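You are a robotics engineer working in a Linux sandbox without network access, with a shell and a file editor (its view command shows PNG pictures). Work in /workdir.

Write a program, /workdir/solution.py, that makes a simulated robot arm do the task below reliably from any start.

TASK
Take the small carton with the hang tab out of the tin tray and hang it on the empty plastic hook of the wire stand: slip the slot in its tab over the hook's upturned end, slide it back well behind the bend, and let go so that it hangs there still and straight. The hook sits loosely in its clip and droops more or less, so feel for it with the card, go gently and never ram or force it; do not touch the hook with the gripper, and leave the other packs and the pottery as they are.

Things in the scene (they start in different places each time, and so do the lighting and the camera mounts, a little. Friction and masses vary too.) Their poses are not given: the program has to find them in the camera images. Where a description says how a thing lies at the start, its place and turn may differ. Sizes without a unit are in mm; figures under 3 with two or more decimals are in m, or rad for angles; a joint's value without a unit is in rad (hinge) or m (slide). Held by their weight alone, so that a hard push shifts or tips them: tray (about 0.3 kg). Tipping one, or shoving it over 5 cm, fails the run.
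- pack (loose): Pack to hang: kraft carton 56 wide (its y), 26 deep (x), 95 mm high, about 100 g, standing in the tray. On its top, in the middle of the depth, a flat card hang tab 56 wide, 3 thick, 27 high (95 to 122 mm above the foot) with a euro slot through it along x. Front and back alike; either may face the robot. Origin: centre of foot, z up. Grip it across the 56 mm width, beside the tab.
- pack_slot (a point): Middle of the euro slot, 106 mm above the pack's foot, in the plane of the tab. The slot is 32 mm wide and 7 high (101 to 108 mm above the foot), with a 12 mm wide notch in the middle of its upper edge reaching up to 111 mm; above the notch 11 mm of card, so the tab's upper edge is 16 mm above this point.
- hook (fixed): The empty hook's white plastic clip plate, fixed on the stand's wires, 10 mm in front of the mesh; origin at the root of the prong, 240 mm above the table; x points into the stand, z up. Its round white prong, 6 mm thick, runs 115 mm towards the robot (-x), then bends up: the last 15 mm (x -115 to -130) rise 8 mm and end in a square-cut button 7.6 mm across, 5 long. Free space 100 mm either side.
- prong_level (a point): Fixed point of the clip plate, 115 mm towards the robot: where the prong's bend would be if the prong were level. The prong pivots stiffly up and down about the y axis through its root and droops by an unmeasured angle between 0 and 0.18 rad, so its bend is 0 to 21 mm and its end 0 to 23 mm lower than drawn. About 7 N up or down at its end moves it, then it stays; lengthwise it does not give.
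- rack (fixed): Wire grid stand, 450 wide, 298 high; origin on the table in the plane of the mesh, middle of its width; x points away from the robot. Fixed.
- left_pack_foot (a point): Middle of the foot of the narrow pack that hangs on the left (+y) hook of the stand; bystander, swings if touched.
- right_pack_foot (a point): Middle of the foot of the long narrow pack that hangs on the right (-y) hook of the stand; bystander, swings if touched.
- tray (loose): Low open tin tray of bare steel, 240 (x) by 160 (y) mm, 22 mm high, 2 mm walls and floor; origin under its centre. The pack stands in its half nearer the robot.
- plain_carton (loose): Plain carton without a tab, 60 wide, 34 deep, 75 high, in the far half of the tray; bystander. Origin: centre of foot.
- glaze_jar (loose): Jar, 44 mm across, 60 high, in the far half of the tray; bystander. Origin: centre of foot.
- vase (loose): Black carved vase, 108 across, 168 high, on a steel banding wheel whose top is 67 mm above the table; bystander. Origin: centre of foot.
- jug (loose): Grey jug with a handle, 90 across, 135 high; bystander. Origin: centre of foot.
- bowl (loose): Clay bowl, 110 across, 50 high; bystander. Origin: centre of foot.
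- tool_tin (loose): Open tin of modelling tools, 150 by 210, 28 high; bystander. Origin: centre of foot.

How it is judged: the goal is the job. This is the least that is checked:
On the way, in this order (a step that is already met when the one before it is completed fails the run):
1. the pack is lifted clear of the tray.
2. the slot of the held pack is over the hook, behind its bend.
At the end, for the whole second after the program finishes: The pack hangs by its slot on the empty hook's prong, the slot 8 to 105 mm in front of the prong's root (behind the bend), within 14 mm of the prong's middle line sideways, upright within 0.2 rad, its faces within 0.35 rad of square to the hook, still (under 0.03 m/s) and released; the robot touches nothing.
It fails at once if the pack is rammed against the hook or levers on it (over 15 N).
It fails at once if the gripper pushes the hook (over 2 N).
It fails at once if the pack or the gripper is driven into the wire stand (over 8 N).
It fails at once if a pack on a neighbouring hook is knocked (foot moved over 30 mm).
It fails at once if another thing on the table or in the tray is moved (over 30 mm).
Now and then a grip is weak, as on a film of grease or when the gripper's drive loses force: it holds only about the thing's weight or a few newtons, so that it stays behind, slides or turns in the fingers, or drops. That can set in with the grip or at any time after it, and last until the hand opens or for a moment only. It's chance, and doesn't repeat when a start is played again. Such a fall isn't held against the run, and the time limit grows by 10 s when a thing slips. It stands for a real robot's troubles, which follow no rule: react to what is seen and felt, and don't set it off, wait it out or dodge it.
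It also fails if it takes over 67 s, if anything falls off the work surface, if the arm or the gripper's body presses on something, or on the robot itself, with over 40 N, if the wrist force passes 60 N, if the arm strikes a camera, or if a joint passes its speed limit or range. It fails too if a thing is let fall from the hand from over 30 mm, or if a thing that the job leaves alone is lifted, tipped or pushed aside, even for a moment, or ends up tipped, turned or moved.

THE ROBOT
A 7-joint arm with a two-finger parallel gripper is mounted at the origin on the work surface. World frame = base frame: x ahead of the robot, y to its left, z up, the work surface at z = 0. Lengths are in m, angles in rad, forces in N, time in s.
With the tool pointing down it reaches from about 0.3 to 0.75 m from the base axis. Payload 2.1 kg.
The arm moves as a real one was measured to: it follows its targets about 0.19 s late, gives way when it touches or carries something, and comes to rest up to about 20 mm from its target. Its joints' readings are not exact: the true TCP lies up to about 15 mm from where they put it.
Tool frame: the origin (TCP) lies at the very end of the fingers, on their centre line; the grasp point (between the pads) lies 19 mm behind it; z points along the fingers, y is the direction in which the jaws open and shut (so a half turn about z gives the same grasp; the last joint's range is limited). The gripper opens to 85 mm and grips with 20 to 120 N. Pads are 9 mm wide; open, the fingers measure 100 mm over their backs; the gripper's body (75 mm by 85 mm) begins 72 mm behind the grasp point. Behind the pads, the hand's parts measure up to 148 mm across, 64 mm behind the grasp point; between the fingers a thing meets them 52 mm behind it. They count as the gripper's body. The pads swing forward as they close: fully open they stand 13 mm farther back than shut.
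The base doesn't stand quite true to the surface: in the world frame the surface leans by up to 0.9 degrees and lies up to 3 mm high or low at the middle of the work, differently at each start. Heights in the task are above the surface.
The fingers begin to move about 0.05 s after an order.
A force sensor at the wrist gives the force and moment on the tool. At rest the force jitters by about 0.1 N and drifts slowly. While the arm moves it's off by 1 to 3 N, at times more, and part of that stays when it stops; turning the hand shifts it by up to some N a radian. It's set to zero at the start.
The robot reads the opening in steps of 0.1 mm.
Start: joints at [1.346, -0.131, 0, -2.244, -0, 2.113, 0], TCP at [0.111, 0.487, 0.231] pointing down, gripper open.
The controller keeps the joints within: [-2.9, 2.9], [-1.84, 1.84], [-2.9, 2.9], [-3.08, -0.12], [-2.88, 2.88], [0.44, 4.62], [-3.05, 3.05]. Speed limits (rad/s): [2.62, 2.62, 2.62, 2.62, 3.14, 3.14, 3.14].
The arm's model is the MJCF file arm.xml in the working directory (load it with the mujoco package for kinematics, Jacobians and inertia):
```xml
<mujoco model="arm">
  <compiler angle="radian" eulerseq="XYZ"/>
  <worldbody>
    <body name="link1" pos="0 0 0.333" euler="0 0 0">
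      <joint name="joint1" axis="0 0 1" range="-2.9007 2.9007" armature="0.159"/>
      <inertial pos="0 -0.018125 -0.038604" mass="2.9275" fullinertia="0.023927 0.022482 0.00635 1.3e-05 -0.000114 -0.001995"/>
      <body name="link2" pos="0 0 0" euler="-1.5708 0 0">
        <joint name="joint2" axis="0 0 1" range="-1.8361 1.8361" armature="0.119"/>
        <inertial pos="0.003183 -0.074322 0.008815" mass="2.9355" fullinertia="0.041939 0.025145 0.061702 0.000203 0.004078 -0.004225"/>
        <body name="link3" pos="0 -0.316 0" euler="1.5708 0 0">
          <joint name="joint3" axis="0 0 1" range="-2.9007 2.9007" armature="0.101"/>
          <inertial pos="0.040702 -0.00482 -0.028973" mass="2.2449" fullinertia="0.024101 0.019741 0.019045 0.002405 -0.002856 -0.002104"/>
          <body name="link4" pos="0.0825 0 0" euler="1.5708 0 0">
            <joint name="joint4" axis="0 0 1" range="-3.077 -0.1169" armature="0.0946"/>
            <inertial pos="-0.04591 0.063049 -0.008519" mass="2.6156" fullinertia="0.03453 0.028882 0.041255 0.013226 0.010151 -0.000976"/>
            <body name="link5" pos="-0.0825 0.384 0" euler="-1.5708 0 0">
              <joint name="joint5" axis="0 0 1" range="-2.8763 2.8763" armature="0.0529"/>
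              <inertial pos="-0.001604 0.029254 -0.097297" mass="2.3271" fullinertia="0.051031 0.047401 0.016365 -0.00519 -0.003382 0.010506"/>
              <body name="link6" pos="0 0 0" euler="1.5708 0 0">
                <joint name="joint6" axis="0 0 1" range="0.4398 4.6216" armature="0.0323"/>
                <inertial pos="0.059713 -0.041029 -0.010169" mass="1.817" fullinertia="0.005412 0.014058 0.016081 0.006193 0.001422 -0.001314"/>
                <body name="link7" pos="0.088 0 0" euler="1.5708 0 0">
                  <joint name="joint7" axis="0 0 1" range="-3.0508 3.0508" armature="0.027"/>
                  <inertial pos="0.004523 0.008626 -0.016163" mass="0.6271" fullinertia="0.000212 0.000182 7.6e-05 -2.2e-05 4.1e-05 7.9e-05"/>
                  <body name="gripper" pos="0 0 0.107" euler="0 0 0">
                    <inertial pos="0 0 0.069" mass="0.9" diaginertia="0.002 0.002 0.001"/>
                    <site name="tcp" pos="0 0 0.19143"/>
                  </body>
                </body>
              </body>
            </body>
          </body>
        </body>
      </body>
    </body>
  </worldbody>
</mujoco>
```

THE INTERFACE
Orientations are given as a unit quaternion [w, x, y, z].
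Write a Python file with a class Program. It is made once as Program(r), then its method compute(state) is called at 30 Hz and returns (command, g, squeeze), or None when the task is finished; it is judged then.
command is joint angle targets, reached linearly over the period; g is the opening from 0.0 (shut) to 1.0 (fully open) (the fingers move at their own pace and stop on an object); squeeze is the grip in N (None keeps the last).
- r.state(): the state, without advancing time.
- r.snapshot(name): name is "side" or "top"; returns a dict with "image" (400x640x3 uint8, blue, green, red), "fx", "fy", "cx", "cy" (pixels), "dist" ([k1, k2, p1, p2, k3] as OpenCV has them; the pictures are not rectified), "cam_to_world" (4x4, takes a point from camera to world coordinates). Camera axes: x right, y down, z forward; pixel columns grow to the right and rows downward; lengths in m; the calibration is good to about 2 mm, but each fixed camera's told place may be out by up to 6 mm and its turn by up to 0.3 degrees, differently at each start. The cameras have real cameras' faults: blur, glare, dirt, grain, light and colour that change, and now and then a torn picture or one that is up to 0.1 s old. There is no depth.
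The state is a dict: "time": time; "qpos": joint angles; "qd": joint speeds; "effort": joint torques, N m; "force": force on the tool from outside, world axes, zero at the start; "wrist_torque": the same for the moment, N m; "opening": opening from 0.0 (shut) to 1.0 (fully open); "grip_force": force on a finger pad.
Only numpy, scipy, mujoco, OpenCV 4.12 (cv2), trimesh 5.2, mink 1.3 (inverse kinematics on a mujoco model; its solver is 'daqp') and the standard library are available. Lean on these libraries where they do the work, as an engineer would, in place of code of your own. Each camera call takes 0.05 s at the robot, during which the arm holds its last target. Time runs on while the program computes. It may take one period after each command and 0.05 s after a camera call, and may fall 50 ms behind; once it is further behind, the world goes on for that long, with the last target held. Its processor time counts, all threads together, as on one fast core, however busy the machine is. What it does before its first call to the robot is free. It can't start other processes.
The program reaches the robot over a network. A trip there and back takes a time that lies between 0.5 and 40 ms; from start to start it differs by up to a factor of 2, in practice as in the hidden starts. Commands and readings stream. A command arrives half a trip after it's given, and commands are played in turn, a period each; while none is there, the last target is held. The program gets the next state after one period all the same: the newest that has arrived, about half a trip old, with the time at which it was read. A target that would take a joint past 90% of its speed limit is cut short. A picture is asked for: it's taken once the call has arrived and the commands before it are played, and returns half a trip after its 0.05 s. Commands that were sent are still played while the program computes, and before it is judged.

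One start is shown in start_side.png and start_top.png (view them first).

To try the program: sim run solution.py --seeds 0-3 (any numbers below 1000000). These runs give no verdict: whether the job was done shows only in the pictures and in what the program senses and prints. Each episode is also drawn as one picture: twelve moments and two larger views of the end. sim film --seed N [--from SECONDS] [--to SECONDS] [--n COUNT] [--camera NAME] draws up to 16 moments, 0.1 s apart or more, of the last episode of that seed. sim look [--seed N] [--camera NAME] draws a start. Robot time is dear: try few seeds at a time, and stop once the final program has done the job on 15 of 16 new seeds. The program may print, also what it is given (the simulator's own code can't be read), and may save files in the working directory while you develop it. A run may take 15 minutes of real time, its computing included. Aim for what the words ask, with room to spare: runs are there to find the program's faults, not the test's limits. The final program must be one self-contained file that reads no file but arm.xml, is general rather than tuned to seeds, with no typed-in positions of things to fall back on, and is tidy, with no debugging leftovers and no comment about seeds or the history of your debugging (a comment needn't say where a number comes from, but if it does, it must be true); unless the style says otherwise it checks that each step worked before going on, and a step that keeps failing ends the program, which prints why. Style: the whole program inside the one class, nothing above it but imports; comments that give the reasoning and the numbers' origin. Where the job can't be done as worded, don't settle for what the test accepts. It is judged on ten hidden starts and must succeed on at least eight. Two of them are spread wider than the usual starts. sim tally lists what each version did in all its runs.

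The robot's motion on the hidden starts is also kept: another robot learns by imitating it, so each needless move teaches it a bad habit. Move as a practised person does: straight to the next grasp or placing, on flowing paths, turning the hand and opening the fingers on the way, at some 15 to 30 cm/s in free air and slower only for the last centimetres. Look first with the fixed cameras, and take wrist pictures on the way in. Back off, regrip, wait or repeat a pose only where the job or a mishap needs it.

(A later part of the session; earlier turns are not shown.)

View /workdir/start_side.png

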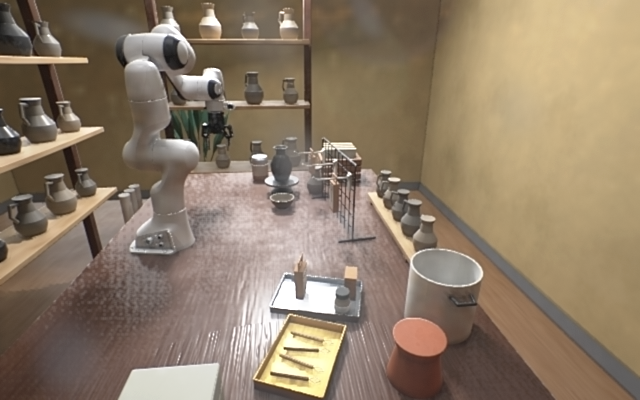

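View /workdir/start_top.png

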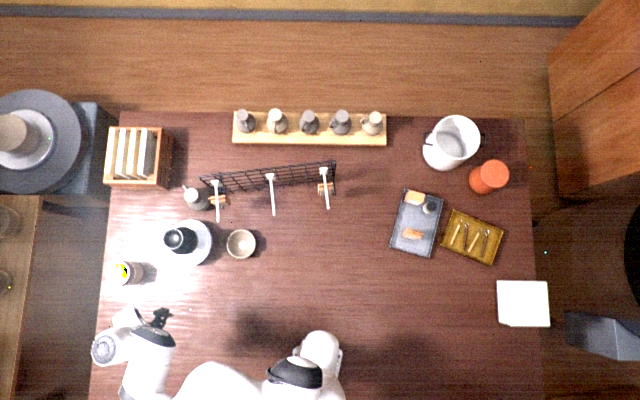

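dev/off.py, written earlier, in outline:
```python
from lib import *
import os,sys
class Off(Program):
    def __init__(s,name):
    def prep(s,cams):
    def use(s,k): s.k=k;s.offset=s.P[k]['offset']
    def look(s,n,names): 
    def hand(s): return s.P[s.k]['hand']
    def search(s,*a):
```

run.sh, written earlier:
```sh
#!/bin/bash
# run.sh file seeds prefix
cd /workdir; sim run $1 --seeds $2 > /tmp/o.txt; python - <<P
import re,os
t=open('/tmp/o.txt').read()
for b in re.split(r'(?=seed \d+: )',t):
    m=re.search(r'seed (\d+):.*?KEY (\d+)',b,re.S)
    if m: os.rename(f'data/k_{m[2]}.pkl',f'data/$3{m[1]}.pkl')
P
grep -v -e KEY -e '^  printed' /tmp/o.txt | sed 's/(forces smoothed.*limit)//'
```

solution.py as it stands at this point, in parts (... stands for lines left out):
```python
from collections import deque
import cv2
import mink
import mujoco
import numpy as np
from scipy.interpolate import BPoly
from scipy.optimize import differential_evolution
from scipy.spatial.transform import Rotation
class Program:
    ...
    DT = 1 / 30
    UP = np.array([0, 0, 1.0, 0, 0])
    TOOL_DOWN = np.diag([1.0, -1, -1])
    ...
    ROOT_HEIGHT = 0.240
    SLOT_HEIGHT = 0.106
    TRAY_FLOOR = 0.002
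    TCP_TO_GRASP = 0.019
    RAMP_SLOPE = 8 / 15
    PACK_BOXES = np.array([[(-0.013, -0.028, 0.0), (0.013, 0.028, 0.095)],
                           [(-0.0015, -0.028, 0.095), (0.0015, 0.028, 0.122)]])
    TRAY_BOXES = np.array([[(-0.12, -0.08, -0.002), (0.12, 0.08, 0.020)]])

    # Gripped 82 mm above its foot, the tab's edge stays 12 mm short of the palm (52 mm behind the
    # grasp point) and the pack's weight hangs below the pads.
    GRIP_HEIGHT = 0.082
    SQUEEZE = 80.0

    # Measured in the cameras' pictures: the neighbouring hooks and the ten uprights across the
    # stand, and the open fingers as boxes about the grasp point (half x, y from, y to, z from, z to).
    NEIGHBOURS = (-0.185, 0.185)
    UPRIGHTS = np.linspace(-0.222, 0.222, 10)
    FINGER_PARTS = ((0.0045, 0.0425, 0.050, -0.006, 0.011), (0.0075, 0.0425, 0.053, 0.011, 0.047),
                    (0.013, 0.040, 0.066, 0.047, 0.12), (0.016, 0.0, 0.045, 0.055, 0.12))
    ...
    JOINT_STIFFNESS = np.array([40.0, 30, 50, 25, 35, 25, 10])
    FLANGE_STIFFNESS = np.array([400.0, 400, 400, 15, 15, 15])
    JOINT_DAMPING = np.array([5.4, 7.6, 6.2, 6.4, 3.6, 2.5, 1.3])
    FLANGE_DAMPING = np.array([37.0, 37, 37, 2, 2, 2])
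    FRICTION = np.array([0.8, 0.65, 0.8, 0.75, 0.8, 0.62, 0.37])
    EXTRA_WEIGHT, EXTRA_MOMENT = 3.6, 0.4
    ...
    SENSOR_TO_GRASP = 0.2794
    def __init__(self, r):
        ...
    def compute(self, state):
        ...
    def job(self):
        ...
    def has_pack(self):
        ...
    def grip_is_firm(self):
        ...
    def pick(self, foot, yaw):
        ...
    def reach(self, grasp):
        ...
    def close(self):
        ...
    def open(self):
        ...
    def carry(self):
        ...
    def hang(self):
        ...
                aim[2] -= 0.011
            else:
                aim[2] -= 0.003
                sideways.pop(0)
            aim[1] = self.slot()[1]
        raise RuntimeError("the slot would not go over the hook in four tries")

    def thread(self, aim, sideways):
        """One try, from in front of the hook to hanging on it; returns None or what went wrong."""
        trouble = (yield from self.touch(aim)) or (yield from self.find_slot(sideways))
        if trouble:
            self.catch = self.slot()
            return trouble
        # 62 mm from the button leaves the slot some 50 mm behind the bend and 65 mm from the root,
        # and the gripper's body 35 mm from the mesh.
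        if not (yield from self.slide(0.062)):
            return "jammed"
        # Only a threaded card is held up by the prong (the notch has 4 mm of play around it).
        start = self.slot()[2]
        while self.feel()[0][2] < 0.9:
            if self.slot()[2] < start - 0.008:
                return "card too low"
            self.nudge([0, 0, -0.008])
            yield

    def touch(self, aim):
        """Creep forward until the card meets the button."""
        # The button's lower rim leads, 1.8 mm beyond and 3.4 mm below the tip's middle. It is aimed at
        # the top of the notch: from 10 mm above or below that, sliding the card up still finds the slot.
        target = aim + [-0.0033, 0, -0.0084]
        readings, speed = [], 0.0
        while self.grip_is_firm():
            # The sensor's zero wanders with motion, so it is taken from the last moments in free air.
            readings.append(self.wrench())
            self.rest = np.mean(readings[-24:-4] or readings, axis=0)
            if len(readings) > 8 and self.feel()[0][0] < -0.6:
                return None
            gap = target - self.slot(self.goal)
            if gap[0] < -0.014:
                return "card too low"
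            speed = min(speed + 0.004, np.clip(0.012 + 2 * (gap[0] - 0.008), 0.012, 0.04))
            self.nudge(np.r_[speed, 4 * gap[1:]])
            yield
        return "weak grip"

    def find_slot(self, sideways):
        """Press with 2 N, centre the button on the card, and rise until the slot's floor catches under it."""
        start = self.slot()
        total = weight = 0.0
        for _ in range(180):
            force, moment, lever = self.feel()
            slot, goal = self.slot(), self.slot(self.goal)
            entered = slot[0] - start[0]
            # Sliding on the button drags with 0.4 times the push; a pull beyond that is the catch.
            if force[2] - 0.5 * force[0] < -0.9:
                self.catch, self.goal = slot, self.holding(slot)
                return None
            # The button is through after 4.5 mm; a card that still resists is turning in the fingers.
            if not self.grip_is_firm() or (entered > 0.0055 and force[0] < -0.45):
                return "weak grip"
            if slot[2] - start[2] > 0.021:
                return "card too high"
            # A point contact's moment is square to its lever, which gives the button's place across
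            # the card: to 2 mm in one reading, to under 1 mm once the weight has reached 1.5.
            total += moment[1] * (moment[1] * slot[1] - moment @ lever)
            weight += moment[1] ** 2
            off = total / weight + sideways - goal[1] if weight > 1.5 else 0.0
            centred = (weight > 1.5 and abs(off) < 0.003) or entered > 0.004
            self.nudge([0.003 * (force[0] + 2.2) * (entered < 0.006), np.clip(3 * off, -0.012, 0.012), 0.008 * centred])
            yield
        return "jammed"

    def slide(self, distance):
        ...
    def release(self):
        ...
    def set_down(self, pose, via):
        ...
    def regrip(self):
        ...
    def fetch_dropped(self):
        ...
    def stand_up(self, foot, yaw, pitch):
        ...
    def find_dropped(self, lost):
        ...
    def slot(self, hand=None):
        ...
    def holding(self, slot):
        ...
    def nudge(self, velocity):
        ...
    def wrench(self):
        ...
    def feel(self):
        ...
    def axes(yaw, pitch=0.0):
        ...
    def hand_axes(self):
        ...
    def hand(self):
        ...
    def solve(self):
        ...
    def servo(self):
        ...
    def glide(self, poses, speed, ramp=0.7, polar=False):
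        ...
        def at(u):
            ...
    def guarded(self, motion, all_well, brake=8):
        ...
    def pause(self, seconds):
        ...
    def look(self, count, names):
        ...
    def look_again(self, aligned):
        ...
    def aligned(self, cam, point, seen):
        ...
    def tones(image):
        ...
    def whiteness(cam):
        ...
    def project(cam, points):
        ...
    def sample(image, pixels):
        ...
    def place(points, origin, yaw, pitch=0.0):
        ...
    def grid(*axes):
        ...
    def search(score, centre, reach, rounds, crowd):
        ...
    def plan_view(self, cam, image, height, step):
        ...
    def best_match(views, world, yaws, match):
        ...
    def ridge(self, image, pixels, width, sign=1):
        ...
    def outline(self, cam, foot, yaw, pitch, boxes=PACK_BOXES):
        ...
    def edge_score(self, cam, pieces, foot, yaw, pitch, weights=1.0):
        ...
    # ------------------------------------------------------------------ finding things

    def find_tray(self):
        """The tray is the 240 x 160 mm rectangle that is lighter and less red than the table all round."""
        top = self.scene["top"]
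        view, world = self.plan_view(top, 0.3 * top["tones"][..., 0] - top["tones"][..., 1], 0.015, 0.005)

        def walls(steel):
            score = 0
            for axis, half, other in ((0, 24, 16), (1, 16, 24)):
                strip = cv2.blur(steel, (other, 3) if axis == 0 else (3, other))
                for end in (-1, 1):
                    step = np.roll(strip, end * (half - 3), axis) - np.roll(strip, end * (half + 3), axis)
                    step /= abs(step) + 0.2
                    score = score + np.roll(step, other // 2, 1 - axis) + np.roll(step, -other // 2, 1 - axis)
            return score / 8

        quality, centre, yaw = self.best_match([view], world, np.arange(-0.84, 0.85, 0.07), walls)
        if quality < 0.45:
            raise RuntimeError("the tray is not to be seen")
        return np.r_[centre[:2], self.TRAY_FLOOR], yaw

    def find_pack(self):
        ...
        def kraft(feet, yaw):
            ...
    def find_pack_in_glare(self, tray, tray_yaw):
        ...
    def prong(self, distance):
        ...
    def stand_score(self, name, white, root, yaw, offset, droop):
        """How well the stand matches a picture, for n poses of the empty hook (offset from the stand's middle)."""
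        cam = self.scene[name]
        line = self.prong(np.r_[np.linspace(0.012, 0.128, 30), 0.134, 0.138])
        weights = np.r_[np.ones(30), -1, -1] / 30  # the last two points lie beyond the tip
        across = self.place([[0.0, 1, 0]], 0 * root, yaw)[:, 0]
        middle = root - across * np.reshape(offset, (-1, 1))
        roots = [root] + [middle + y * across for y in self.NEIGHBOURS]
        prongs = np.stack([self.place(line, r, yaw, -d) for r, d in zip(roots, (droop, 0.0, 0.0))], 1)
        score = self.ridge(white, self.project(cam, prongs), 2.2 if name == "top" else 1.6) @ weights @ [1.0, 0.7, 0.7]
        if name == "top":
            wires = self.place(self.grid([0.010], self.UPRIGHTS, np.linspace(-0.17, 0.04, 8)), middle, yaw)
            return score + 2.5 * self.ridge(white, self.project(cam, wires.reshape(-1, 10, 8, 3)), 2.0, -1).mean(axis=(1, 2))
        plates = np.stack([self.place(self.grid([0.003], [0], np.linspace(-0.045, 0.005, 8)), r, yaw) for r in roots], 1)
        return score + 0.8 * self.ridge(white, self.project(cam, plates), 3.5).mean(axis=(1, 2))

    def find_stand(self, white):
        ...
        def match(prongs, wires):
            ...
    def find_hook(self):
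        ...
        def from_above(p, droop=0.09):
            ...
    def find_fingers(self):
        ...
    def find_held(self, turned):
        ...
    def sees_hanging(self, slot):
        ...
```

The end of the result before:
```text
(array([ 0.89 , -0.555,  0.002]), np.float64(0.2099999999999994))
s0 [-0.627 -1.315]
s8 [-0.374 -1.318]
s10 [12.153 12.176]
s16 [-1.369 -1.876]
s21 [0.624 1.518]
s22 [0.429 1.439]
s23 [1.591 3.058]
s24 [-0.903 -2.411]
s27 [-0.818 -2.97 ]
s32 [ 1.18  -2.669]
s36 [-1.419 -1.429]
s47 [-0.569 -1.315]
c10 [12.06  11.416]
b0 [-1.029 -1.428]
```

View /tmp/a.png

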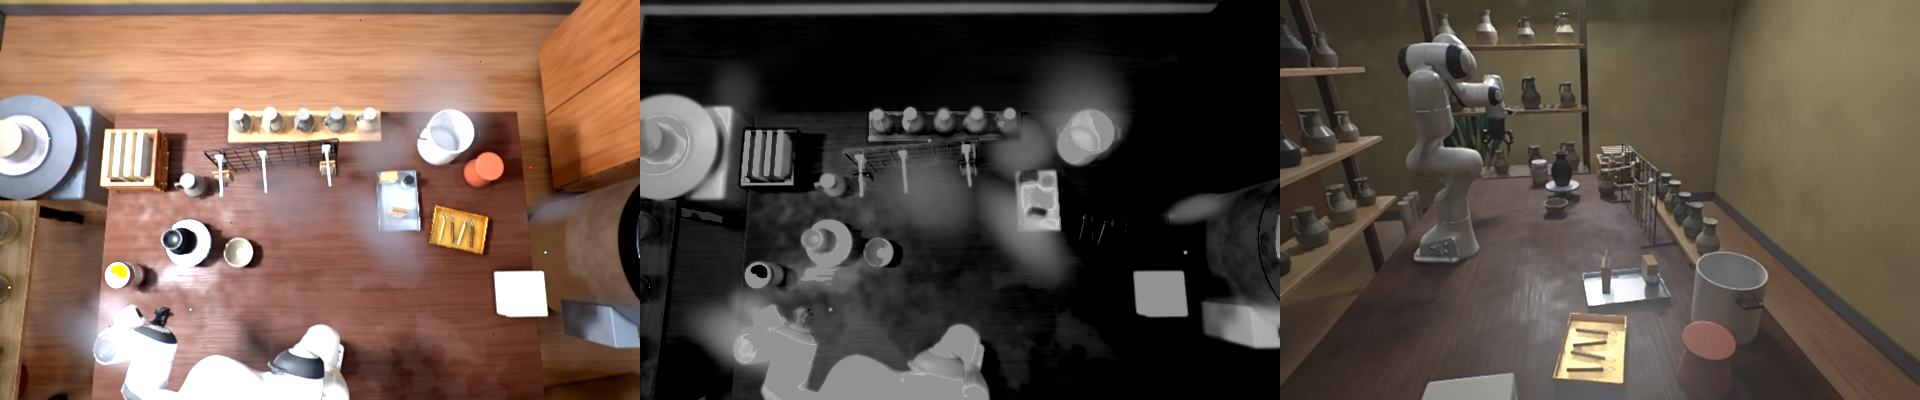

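```bash
cd /workdir; python - <<'E'
s=open('solution.py').read()
def rep(a,b):
    global s
    assert s.count(a)==1,a
    s=s.replace(a,b)
rep('''        return score + 0.8 * self.ridge(white, self.project(cam, plates), 3.5).mean(axis=(1, 2))
''','''        # From the side the prong crosses pottery and shelves; unlike those it has one tone all along.
        tones = self.sample(cam["tones"], self.project(cam, prongs[:, 0, :30])) * [1, 0.5, 0.5]
        uneven = np.minimum(np.linalg.norm(tones - np.median(tones, 1, keepdims=True), axis=2), 0.6).mean(1)
        return score + 0.8 * self.ridge(white, self.project(cam, plates), 3.5).mean(axis=(1, 2)) - 1.3 * uneven
''')
rep("def walls(steel):","def walls(steel, in_reach):")
rep("step /= abs(step) + 0.2","step /= abs(step) + 0.15")
rep("return score / 8","return in_reach * score / 8")
rep("quality, centre, yaw = self.best_match([view],","in_reach = np.float32(abs(np.linalg.norm(world, axis=2) - 0.6) < 0.25)\n        quality, centre, yaw = self.best_match([view, in_reach],")
rep('''    # Gripped 82 mm above its foot, the tab's edge stays 12 mm short of the palm (52 mm behind the
    # grasp point) and the pack's weight hangs below the pads.
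    GRIP_HEIGHT = 0.082''','''    # Gripped 88 mm above its foot, the tab's edge stays 18 mm short of the palm (52 mm behind the
    # grasp point), which keeps the palm off the hook even if the card passes just under the button.
    GRIP_HEIGHT = 0.088''')
a=s.index("    def thread(self");b=s.index("    def touch(self")
s=s[:a]+'''    def thread(self, aim, sideways):
        """One try, from in front of the hook to hanging on it; returns None or what went wrong."""
        trouble = yield from self.touch(aim)
        touched = self.slot()
        trouble = trouble or (yield from self.find_slot(sideways))
        self.catch = self.slot()
        if trouble:
            return trouble
        self.goal = self.holding(self.catch)
        # A catch without any rise is either a direct hit or the tab's upper edge under the button.
        if self.catch[2] - touched[2] < 0.002:
            if not (yield from self.slide(0.004)):
                return "jammed"
            if not (yield from self.rests_on_hook(0.004)):
                return "card too low"
        # 62 mm from the button leaves the slot some 50 mm behind the bend and 65 mm from the root,
        # and the gripper's body 35 mm from the mesh.
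        if not (yield from self.slide(0.062)):
            return "jammed"
        # The slot has 4 mm of play around the straight prong.
        if not (yield from self.rests_on_hook(0.008)):
            return "card too low"
        return None

    def rests_on_hook(self, depth):
        """Lower the pack until the hook takes about its weight, as it will only if the card is threaded."""
        before, start = self.goal, self.slot()[2]
        while self.feel()[0][2] < 0.8:
            if self.slot()[2] < start - depth:
                yield from self.glide([before], 0.02, 0.2)
                return False
            self.nudge([0, 0, -0.008])
            yield
        return True

'''+s[b:]
rep("                self.catch, self.goal = slot, self.holding(slot)\n","")
rep("readings[-24:-4] or readings","readings[-30:-8] or readings")
open('solution.py','w').write(s)
E
cd dev; OMP_NUM_THREADS=1 python t6.py | cut -c1-150 | awk '{print}' | grep -E "^s(39|10|31|29|11) |c11|not to"; cat > drop.py <<'E'


class Program(Program):
    t0 = None
    def carry(s):
        if s.t0 is None:
            s.t0 = s.state['time'] + [0.55, 0.8, 1.0, 1.2, 1.5, 1.8, 2.2, 2.6][int(s.foot[0] * 1e6) % 8]; print('drop after', s.t0 - s.state['time'])
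        return super().carry()
    def compute(s, st):
        o = super().compute(st)
        if o and s.t0 and 0 < st['time'] - s.t0 < .4: return o[0], .8, o[2]
        return o
E
cd ..; cat solution.py dev/devlog.py dev/drop.py > dev/cur.py; dev/run.sh dev/cur.py 12-19 d
```

```text
s10 [ 0.483 -0.238] -0.08 [0.64, 0.64, 0.82] glare [ 2. -1.] -0.05 0.56 | [0.541 0.175 0.249] -0.13 -0.006 [2.63, 1.55, 2.61]
s29 [ 0.463 -0.389] 0.02 [0.55, 0.55, 0.83] glare [4. 2.] -0.03 0.45 | [0.512 0.233 0.229] -0.16 0.147 [2.62, 1.2, 2.62]
s31 [ 0.51  -0.295] -0.28 [0.51, 0.51, 0.81] glare [-4.  2.] -0.00 0.41 | [0.56  0.218 0.238] -0.13 0.079 [2.67, 2.31, 2.67]
s39 [0.373 0.582] -0.36 [0.54, 0.54, 0.5] glare [-22. -28.] 0.46 0.48 | [0.554 0.173 0.233] 0.08 0.112 [3.33, 1.98, 3.32]
c11 [ 0.498 -0.257] -0.40 [0.28, 0.28, 0.54, 0.43, 0.49] glare [0. 0.] 0.00 0.49 | [0.545 0.108 0.233] 0.08 0.111 [3.45, 1.95, 3.46]
seed 12: ran (13.85 s, 0.68 s of it while the program computed)
  peaks : {'wrist_N': 5.47, 'joint_speed': 0.34}
    0.5 tip [459.32 250.1  242.42] -0.06 0.04 pack [ 391.13 -334.26] -0.39 [0.65, 0.65, 0.87, 3.74, 2.19, 3.74]
    6.0 fingers [-4.81  7.16  5.64]
    8.3 closed 53.5 83.88 first 69.75
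    drop after 1.1999999999999993
    The pack is not in the hand: looking for it.
    Stopped: todo
seed 13: ran (13.81 s, 0.81 s of it while the program computed)
  peaks : {'wrist_N': 5.65, 'joint_speed': 0.3}
    0.5 tip [559.61  92.57 236.81] 0.08 0.09 pack [ 509.64 -254.04] -0.32 [0.64, 0.64, 0.85, 3.76, 2.03, 3.76]
    5.9 fingers [1.21 3.36 3.22]
    8.1 closed 53.3 83.7 first 54.52
    drop after 1.1999999999999993
    The pack is not in the hand: looking for it.
    Stopped: todo
seed 14: ran (13.52 s, 0.68 s of it while the program computed)
  peaks : {'wrist_N': 6.2, 'joint_speed': 0.3}
    0.5 tip [536.42 146.34 233.38] 0.14 0.11 pack [ 432.62 -342.97] 0.14 [0.62, 0.62, 0.84, 3.88, 1.72, 3.87]
    5.9 fingers [-3.15  3.6   2.87]
    8.2 closed 53.4 83.56 first 69.75
    drop after 0.8000000000000007
    The pack is not in the hand: looking for it.
    Stopped: todo
seed 15: ran (13.72 s, 0.53 s of it while the program computed)
  peaks : {'wrist_N': 5.37, 'joint_speed': 0.29}
    0.5 tip [555.57 187.9  246.79] 0.0 0.01 pack [ 457.86 -297.65] -0.07 [0.77, 0.77, 0.86, 4.01, 1.59, 4.02]
    5.7 fingers [-4.75 11.09  9.65]
    8.0 closed 53.4 83.83 first 54.62
    drop after 1.1999999999999993
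    The pack is not in the hand: looking for it.
    Stopped: todo
seed 16: ran (14.27 s, 0.75 s of it while the program computed)
  peaks : {'wrist_N': 6.22, 'joint_speed': 0.32}
    0.5 tip [550.53 182.37 231.59] -0.05 0.13 pack [ 477.25 -372.95] -0.06 [0.74, 0.74, 0.88, 4.08, 2.06, 4.08]
    6.0 fingers [-6.28 -1.59 -1.7 ]
    8.2 closed 53.4 83.94 first 61.12
    drop after 1.5
    The pack is not in the hand: looking for it.
    Stopped: todo
seed 17: ran (13.77 s, 0.98 s of it while the program computed)
  peaks : {'wrist_N': 5.28, 'joint_speed': 0.34}
    0.5 tip [505.56 125.84 233.49] -0.17 0.11 pack [ 470.65 -313.33] 0.22 [0.67, 0.67, 0.78, 2.68, 1.75, 2.67]
    6.0 fingers [-8.5   6.9   5.85]
    8.3 closed 53.4 84.0 first 69.04
    drop after 1.0
    The pack is not in the hand: looking for it.
    Stopped: todo
seed 18: ran (15.48 s, 1.12 s of it while the program computed)
  peaks : {'wrist_N': 5.42, 'joint_speed': 0.32}
    0.5 tip [553.34  63.65 224.29] 0.02 0.18 pack [ 518.84 -324.18] -0.39 [0.66, 0.66, 0.77, 3.2, 1.65, 3.22]
    6.3 fingers [-5.05  4.26  2.89]
    8.6 closed 53.5 83.78 first 74.21
    drop after 2.1999999999999993
    The pack is not in the hand: looking for it.
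    Stopped: todo
seed 19: ran (13.81 s, 0.9 s of it while the program computed)
  peaks : {'wrist_N': 5.56, 'joint_speed': 0.28}
    0.5 tip [549.54  73.78 234.26] 0.04 0.11 pack [ 480.52 -205.93] -0.53 [0.67, 0.67, 0.79, 3.45, 1.55, 3.45]
    5.7 fingers [0.31 6.39 6.41]
    8.1 closed 53.4 83.76 first 69.75
    drop after 1.1999999999999993
    The pack is not in the hand: looking for it.
    Stopped: todo
seed 12 drawn, picture: /workdir/pics/film_75_12.png
seed 13 drawn, picture: /workdir/pics/film_75_13.png
seed 14 drawn, picture: /workdir/pics/film_75_14.png
seed 15 drawn, picture: /workdir/pics/film_75_15.png
seed 16 drawn, picture: /workdir/pics/film_75_16.png
seed 17 drawn, picture: /workdir/pics/film_75_17.png
seed 18 drawn, picture: /workdir/pics/film_75_18.png
seed 19 drawn, picture: /workdir/pics/film_75_19.png
8 run
```

```bash
cd /workdir/dev; python - <<'E'
from off import *
o=[]
for s in range(12,20):
    V=Off(f'd{s}');c=V.P[-1]['cams'];t=V.prep(c);d=t['top']['tones']-V.scene['top']['tones'];d-=np.median(d[::8,::8],axis=(0,1));m=np.tanh(np.linalg.norm(d,axis=2)/.5)
    f=lambda x:cv2.resize(x.astype(np.uint8),None,fx=2,fy=2,interpolation=2)
    o.append(np.vstack([f(t['top']['image'][150:290,240:490]),f(np.dstack([m*255]*3)[150:290,240:490]),f(t['side']['image'][190:340,210:460])]))
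cv2.imwrite('/tmp/a.png',grid(o,4))
E
```

View /tmp/a.png

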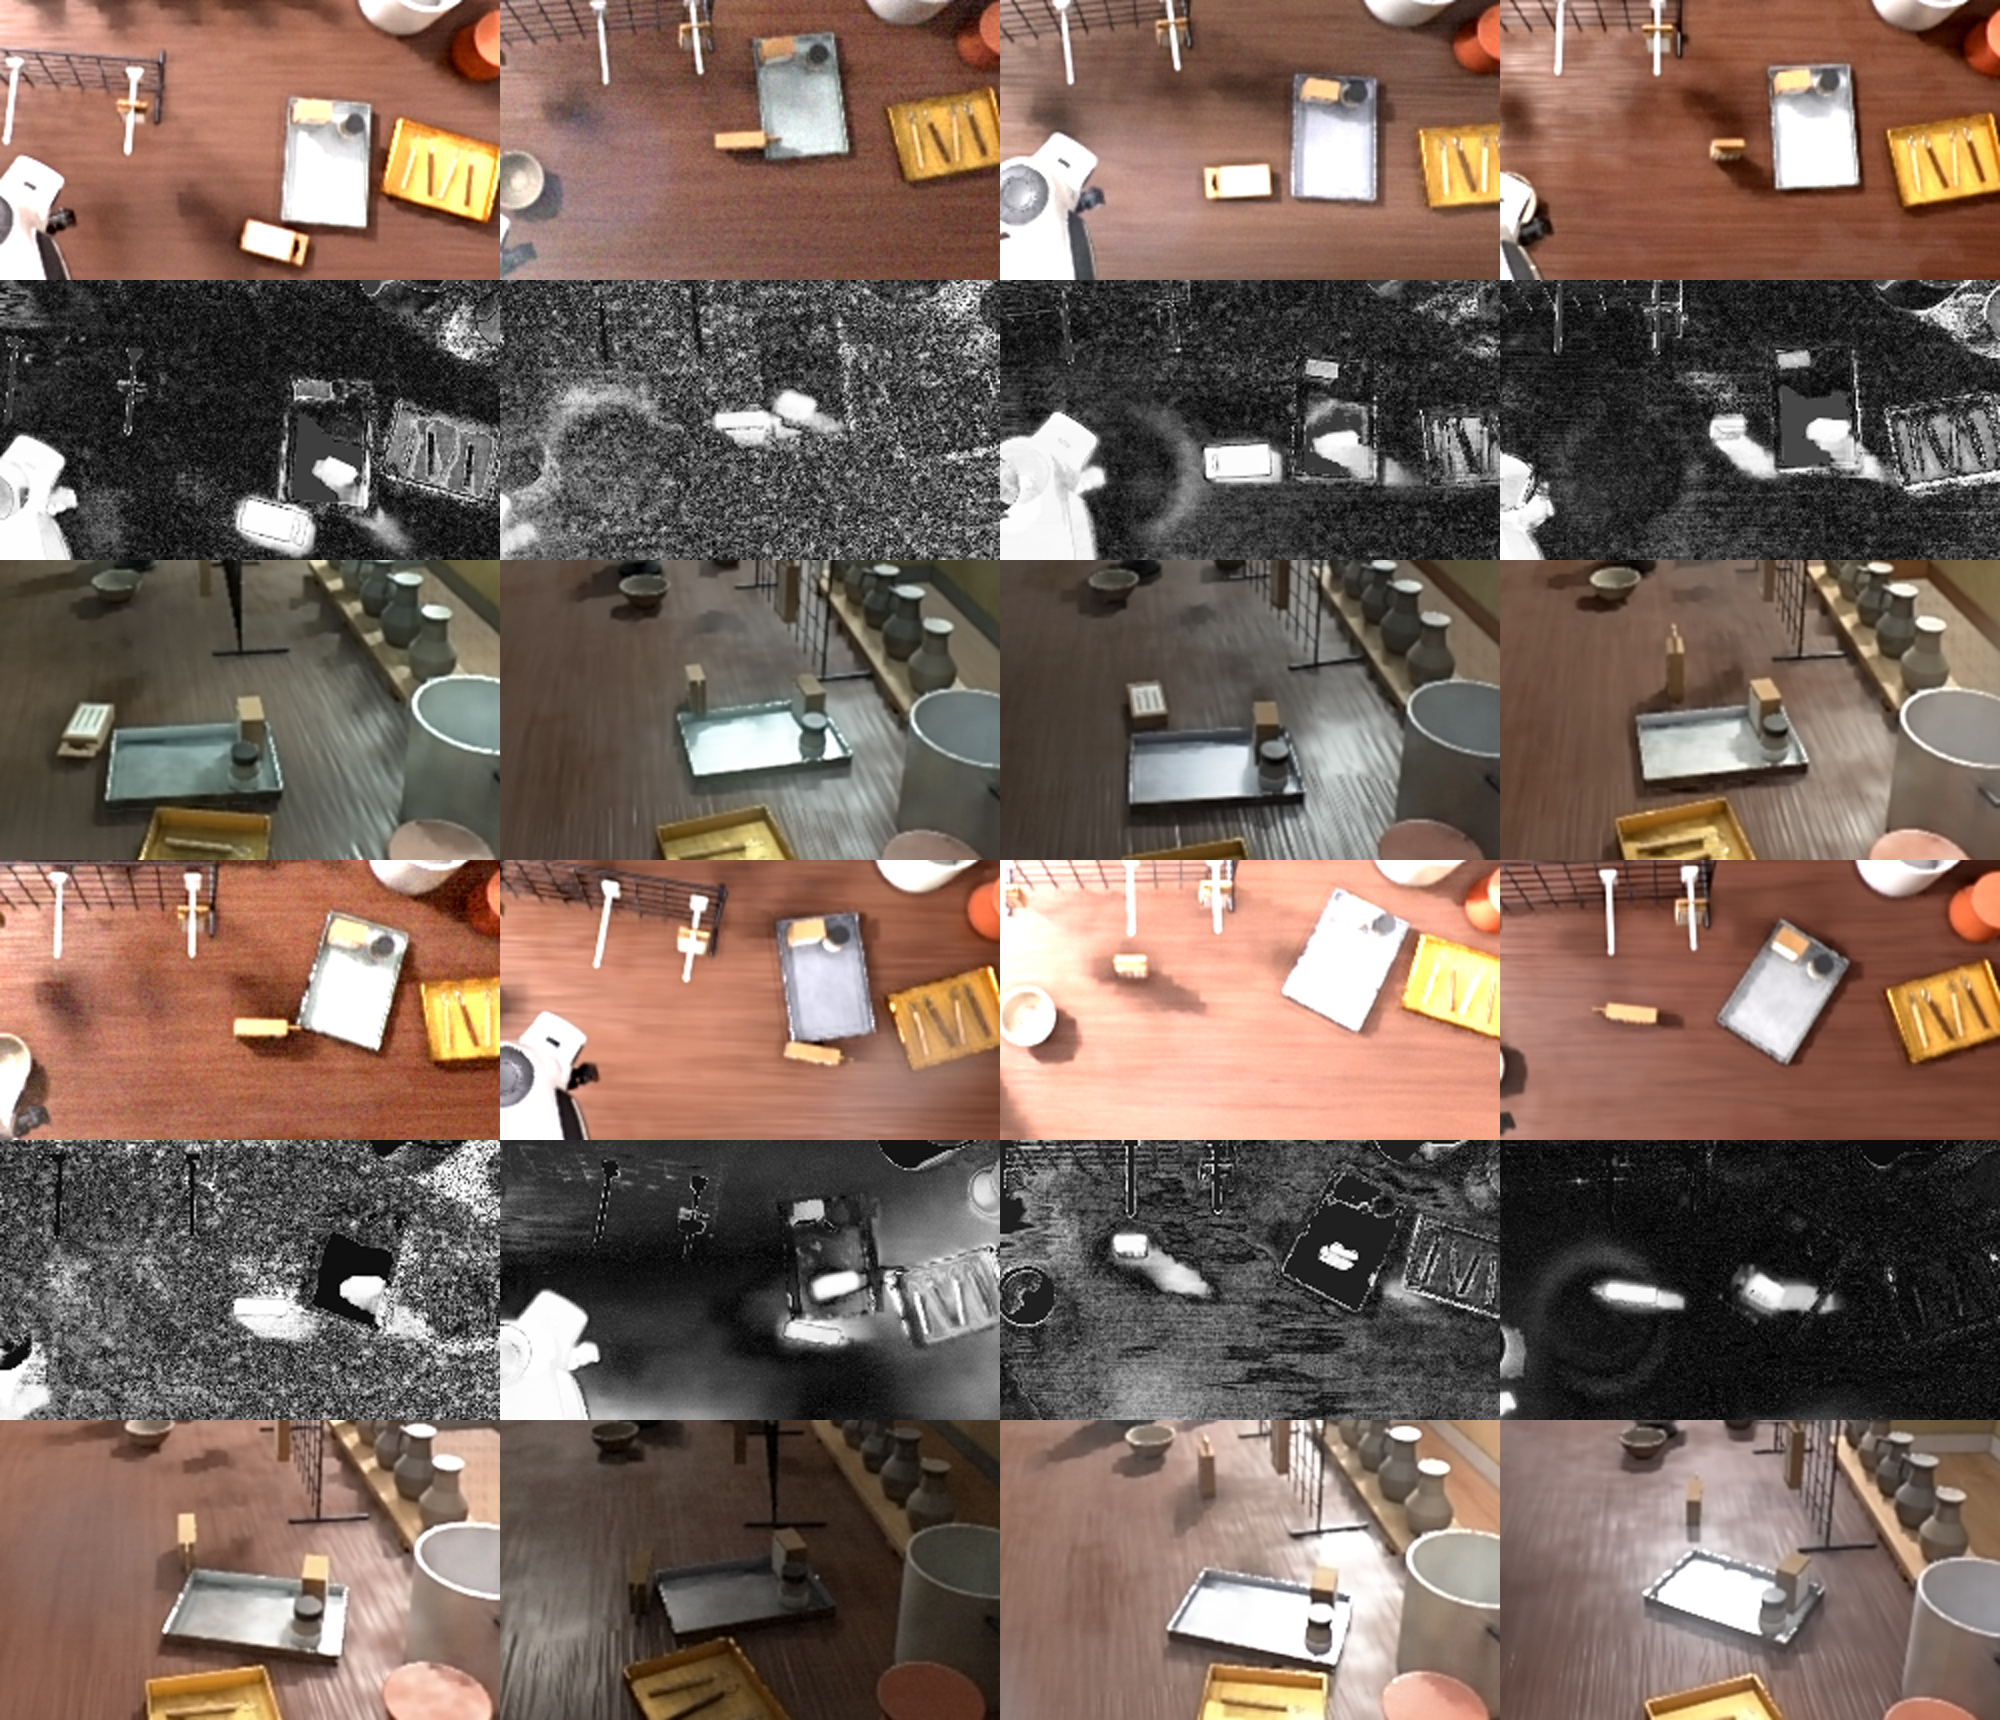

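```bash
cd /workdir/dev; cat > t7.py <<'E'
from off import *
from multiprocessing import Pool
def var(V,wl,gap,sat,wmin,thick):
    top=V.scene['top'];view,world=V.plan_view(top,wl*top['tones'][...,0]-top['tones'][...,1],.015,.005)
    reach=np.float32(abs(np.linalg.norm(world,axis=2)-.6)<.25);near=np.float32(np.hypot(world[...,0]-.52,world[...,1]+.3)<.16)
    def walls(steel,m):
        W=[]
        for axis,half,other in((0,24,16),(1,16,24)):
            strip=cv2.blur(steel,(other,thick) if axis==0 else (thick,other))
            for end in(-1,1):
                st=np.roll(strip,end*(half-gap),axis)-np.roll(strip,end*(half+gap),axis);st/=abs(st)+sat
                W+=[np.roll(st,other//2,1-axis),np.roll(st,-other//2,1-axis)]
        return m*((1-wmin)*np.mean(W,0)+wmin*np.min(W,0))
    return [V.best_match([view,m],world,np.arange(-.84,.85,.07),walls)[0] for m in(near,reach*(1-near))]
VS=[(.3,3,.15,0,3),(.6,3,.2,0,3),(.6,2,.2,0,2),(.6,2,.4,0,2),(1,2,.4,0,2),(.6,2,.4,.5,2),(.6,2,.8,.3,2),(.3,2,.4,.3,2)]
def f(n): V=Off(n);return [var(V,*v) for v in VS]
R=np.array(Pool(4).map(f,[f's{i}' for i in range(48)]+['c11']))
for i,v in enumerate(VS):
    d=R[:,i,0]/R[:,i,1];k=np.argsort(d)[:4];print(v,k,d[k],R[:,i,0].min())
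E
OMP_NUM_THREADS=1 python t7.py
```

```text
(0.3, 3, 0.15, 0, 3) [39 40 24  4] [0.955 1.066 1.087 1.095] 0.7394125461578369
(0.6, 3, 0.2, 0, 3) [39 40 24  4] [0.993 1.083 1.089 1.092] 0.7248382568359375
(0.6, 2, 0.2, 0, 2) [39 40 24  4] [1.024 1.121 1.128 1.159] 0.7202128767967224
(0.6, 2, 0.4, 0, 2) [39 40 32 24] [1.06  1.19  1.215 1.224] 0.5671407580375671
(1, 2, 0.4, 0, 2) [39 33 40 24] [1.079 1.175 1.176 1.178] 0.6172679662704468
(0.6, 2, 0.4, 0.5, 2) [39 24 31 40] [0.888 1.28  1.352 1.371] 0.47948193550109863
(0.6, 2, 0.8, 0.3, 2) [39 32 24 40] [1.002 1.37  1.411 1.422] 0.3655095398426056
(0.3, 2, 0.4, 0.3, 2) [39 40 10 24] [0.829 1.288 1.326 1.334] 0.41339099407196045
```

```bash
cd /workdir/dev; cat > t7.py <<'E'
from off import *
from multiprocessing import Pool
def var(V,wl,sat,ws,wl2,gap2):
    top,side=V.scene['top'],V.scene['side'];view,world=V.plan_view(top,wl*top['tones'][...,0]-top['tones'][...,1],.015,.005);v2,_=V.plan_view(side,wl2*side['tones'][...,0]-side['tones'][...,1],.015,.005)
    reach=np.float32(abs(np.linalg.norm(world,axis=2)-.6)<.25);near=np.float32(np.hypot(world[...,0]-.52,world[...,1]+.3)<.16)
    def walls(steel,gap,thick):
        W=[]
        for axis,half,other in((0,24,16),(1,16,24)):
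            strip=cv2.blur(steel,(other,thick) if axis==0 else (thick,other))
            for end in(-1,1):
                st=np.roll(strip,end*(half-gap),axis)-np.roll(strip,end*(half+gap),axis);st/=abs(st)+sat
                W+=[np.roll(st,other//2,1-axis),np.roll(st,-other//2,1-axis)]
        return np.mean(W,0)
    return [V.best_match([view,v2,m],world,np.arange(-.84,.85,.07),lambda a,b,m:m*(walls(a,2,2)+ws*walls(b,gap2,3)))[0] for m in(near,reach*(1-near))]
VS=[(.6,.4,.5,.6,5),(.6,.4,1,.6,5),(.6,.4,1,.2,5),(.6,.4,1,.2,7),(.6,.4,.6,.2,6)]
def f(n): V=Off(n);return [var(V,*v) for v in VS]
R=np.array(Pool(4).map(f,[f's{i}' for i in range(48)]+['c11']))
for i,v in enumerate(VS):
    d=R[:,i,0]/R[:,i,1];k=np.argsort(d)[:4];print(v,k,d[k],R[:,i,0].min())
E
OMP_NUM_THREADS=1 python t7.py
```

```text
(0.6, 0.4, 0.5, 0.6, 5) [26 38 32 47] [1.112 1.175 1.193 1.225] 0.7536432147026062
(0.6, 0.4, 1, 0.6, 5) [26 38 25 19] [0.952 1.031 1.115 1.124] 0.9289916753768921
(0.6, 0.4, 1, 0.2, 5) [26 38  4 25] [1.034 1.167 1.203 1.216] 0.8415470123291016
(0.6, 0.4, 1, 0.2, 7) [26 38 25 47] [0.971 1.128 1.186 1.191] 0.885265588760376
(0.6, 0.4, 0.6, 0.2, 6) [26 38 18 47] [1.147 1.214 1.225 1.267] 0.7454855442047119
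```

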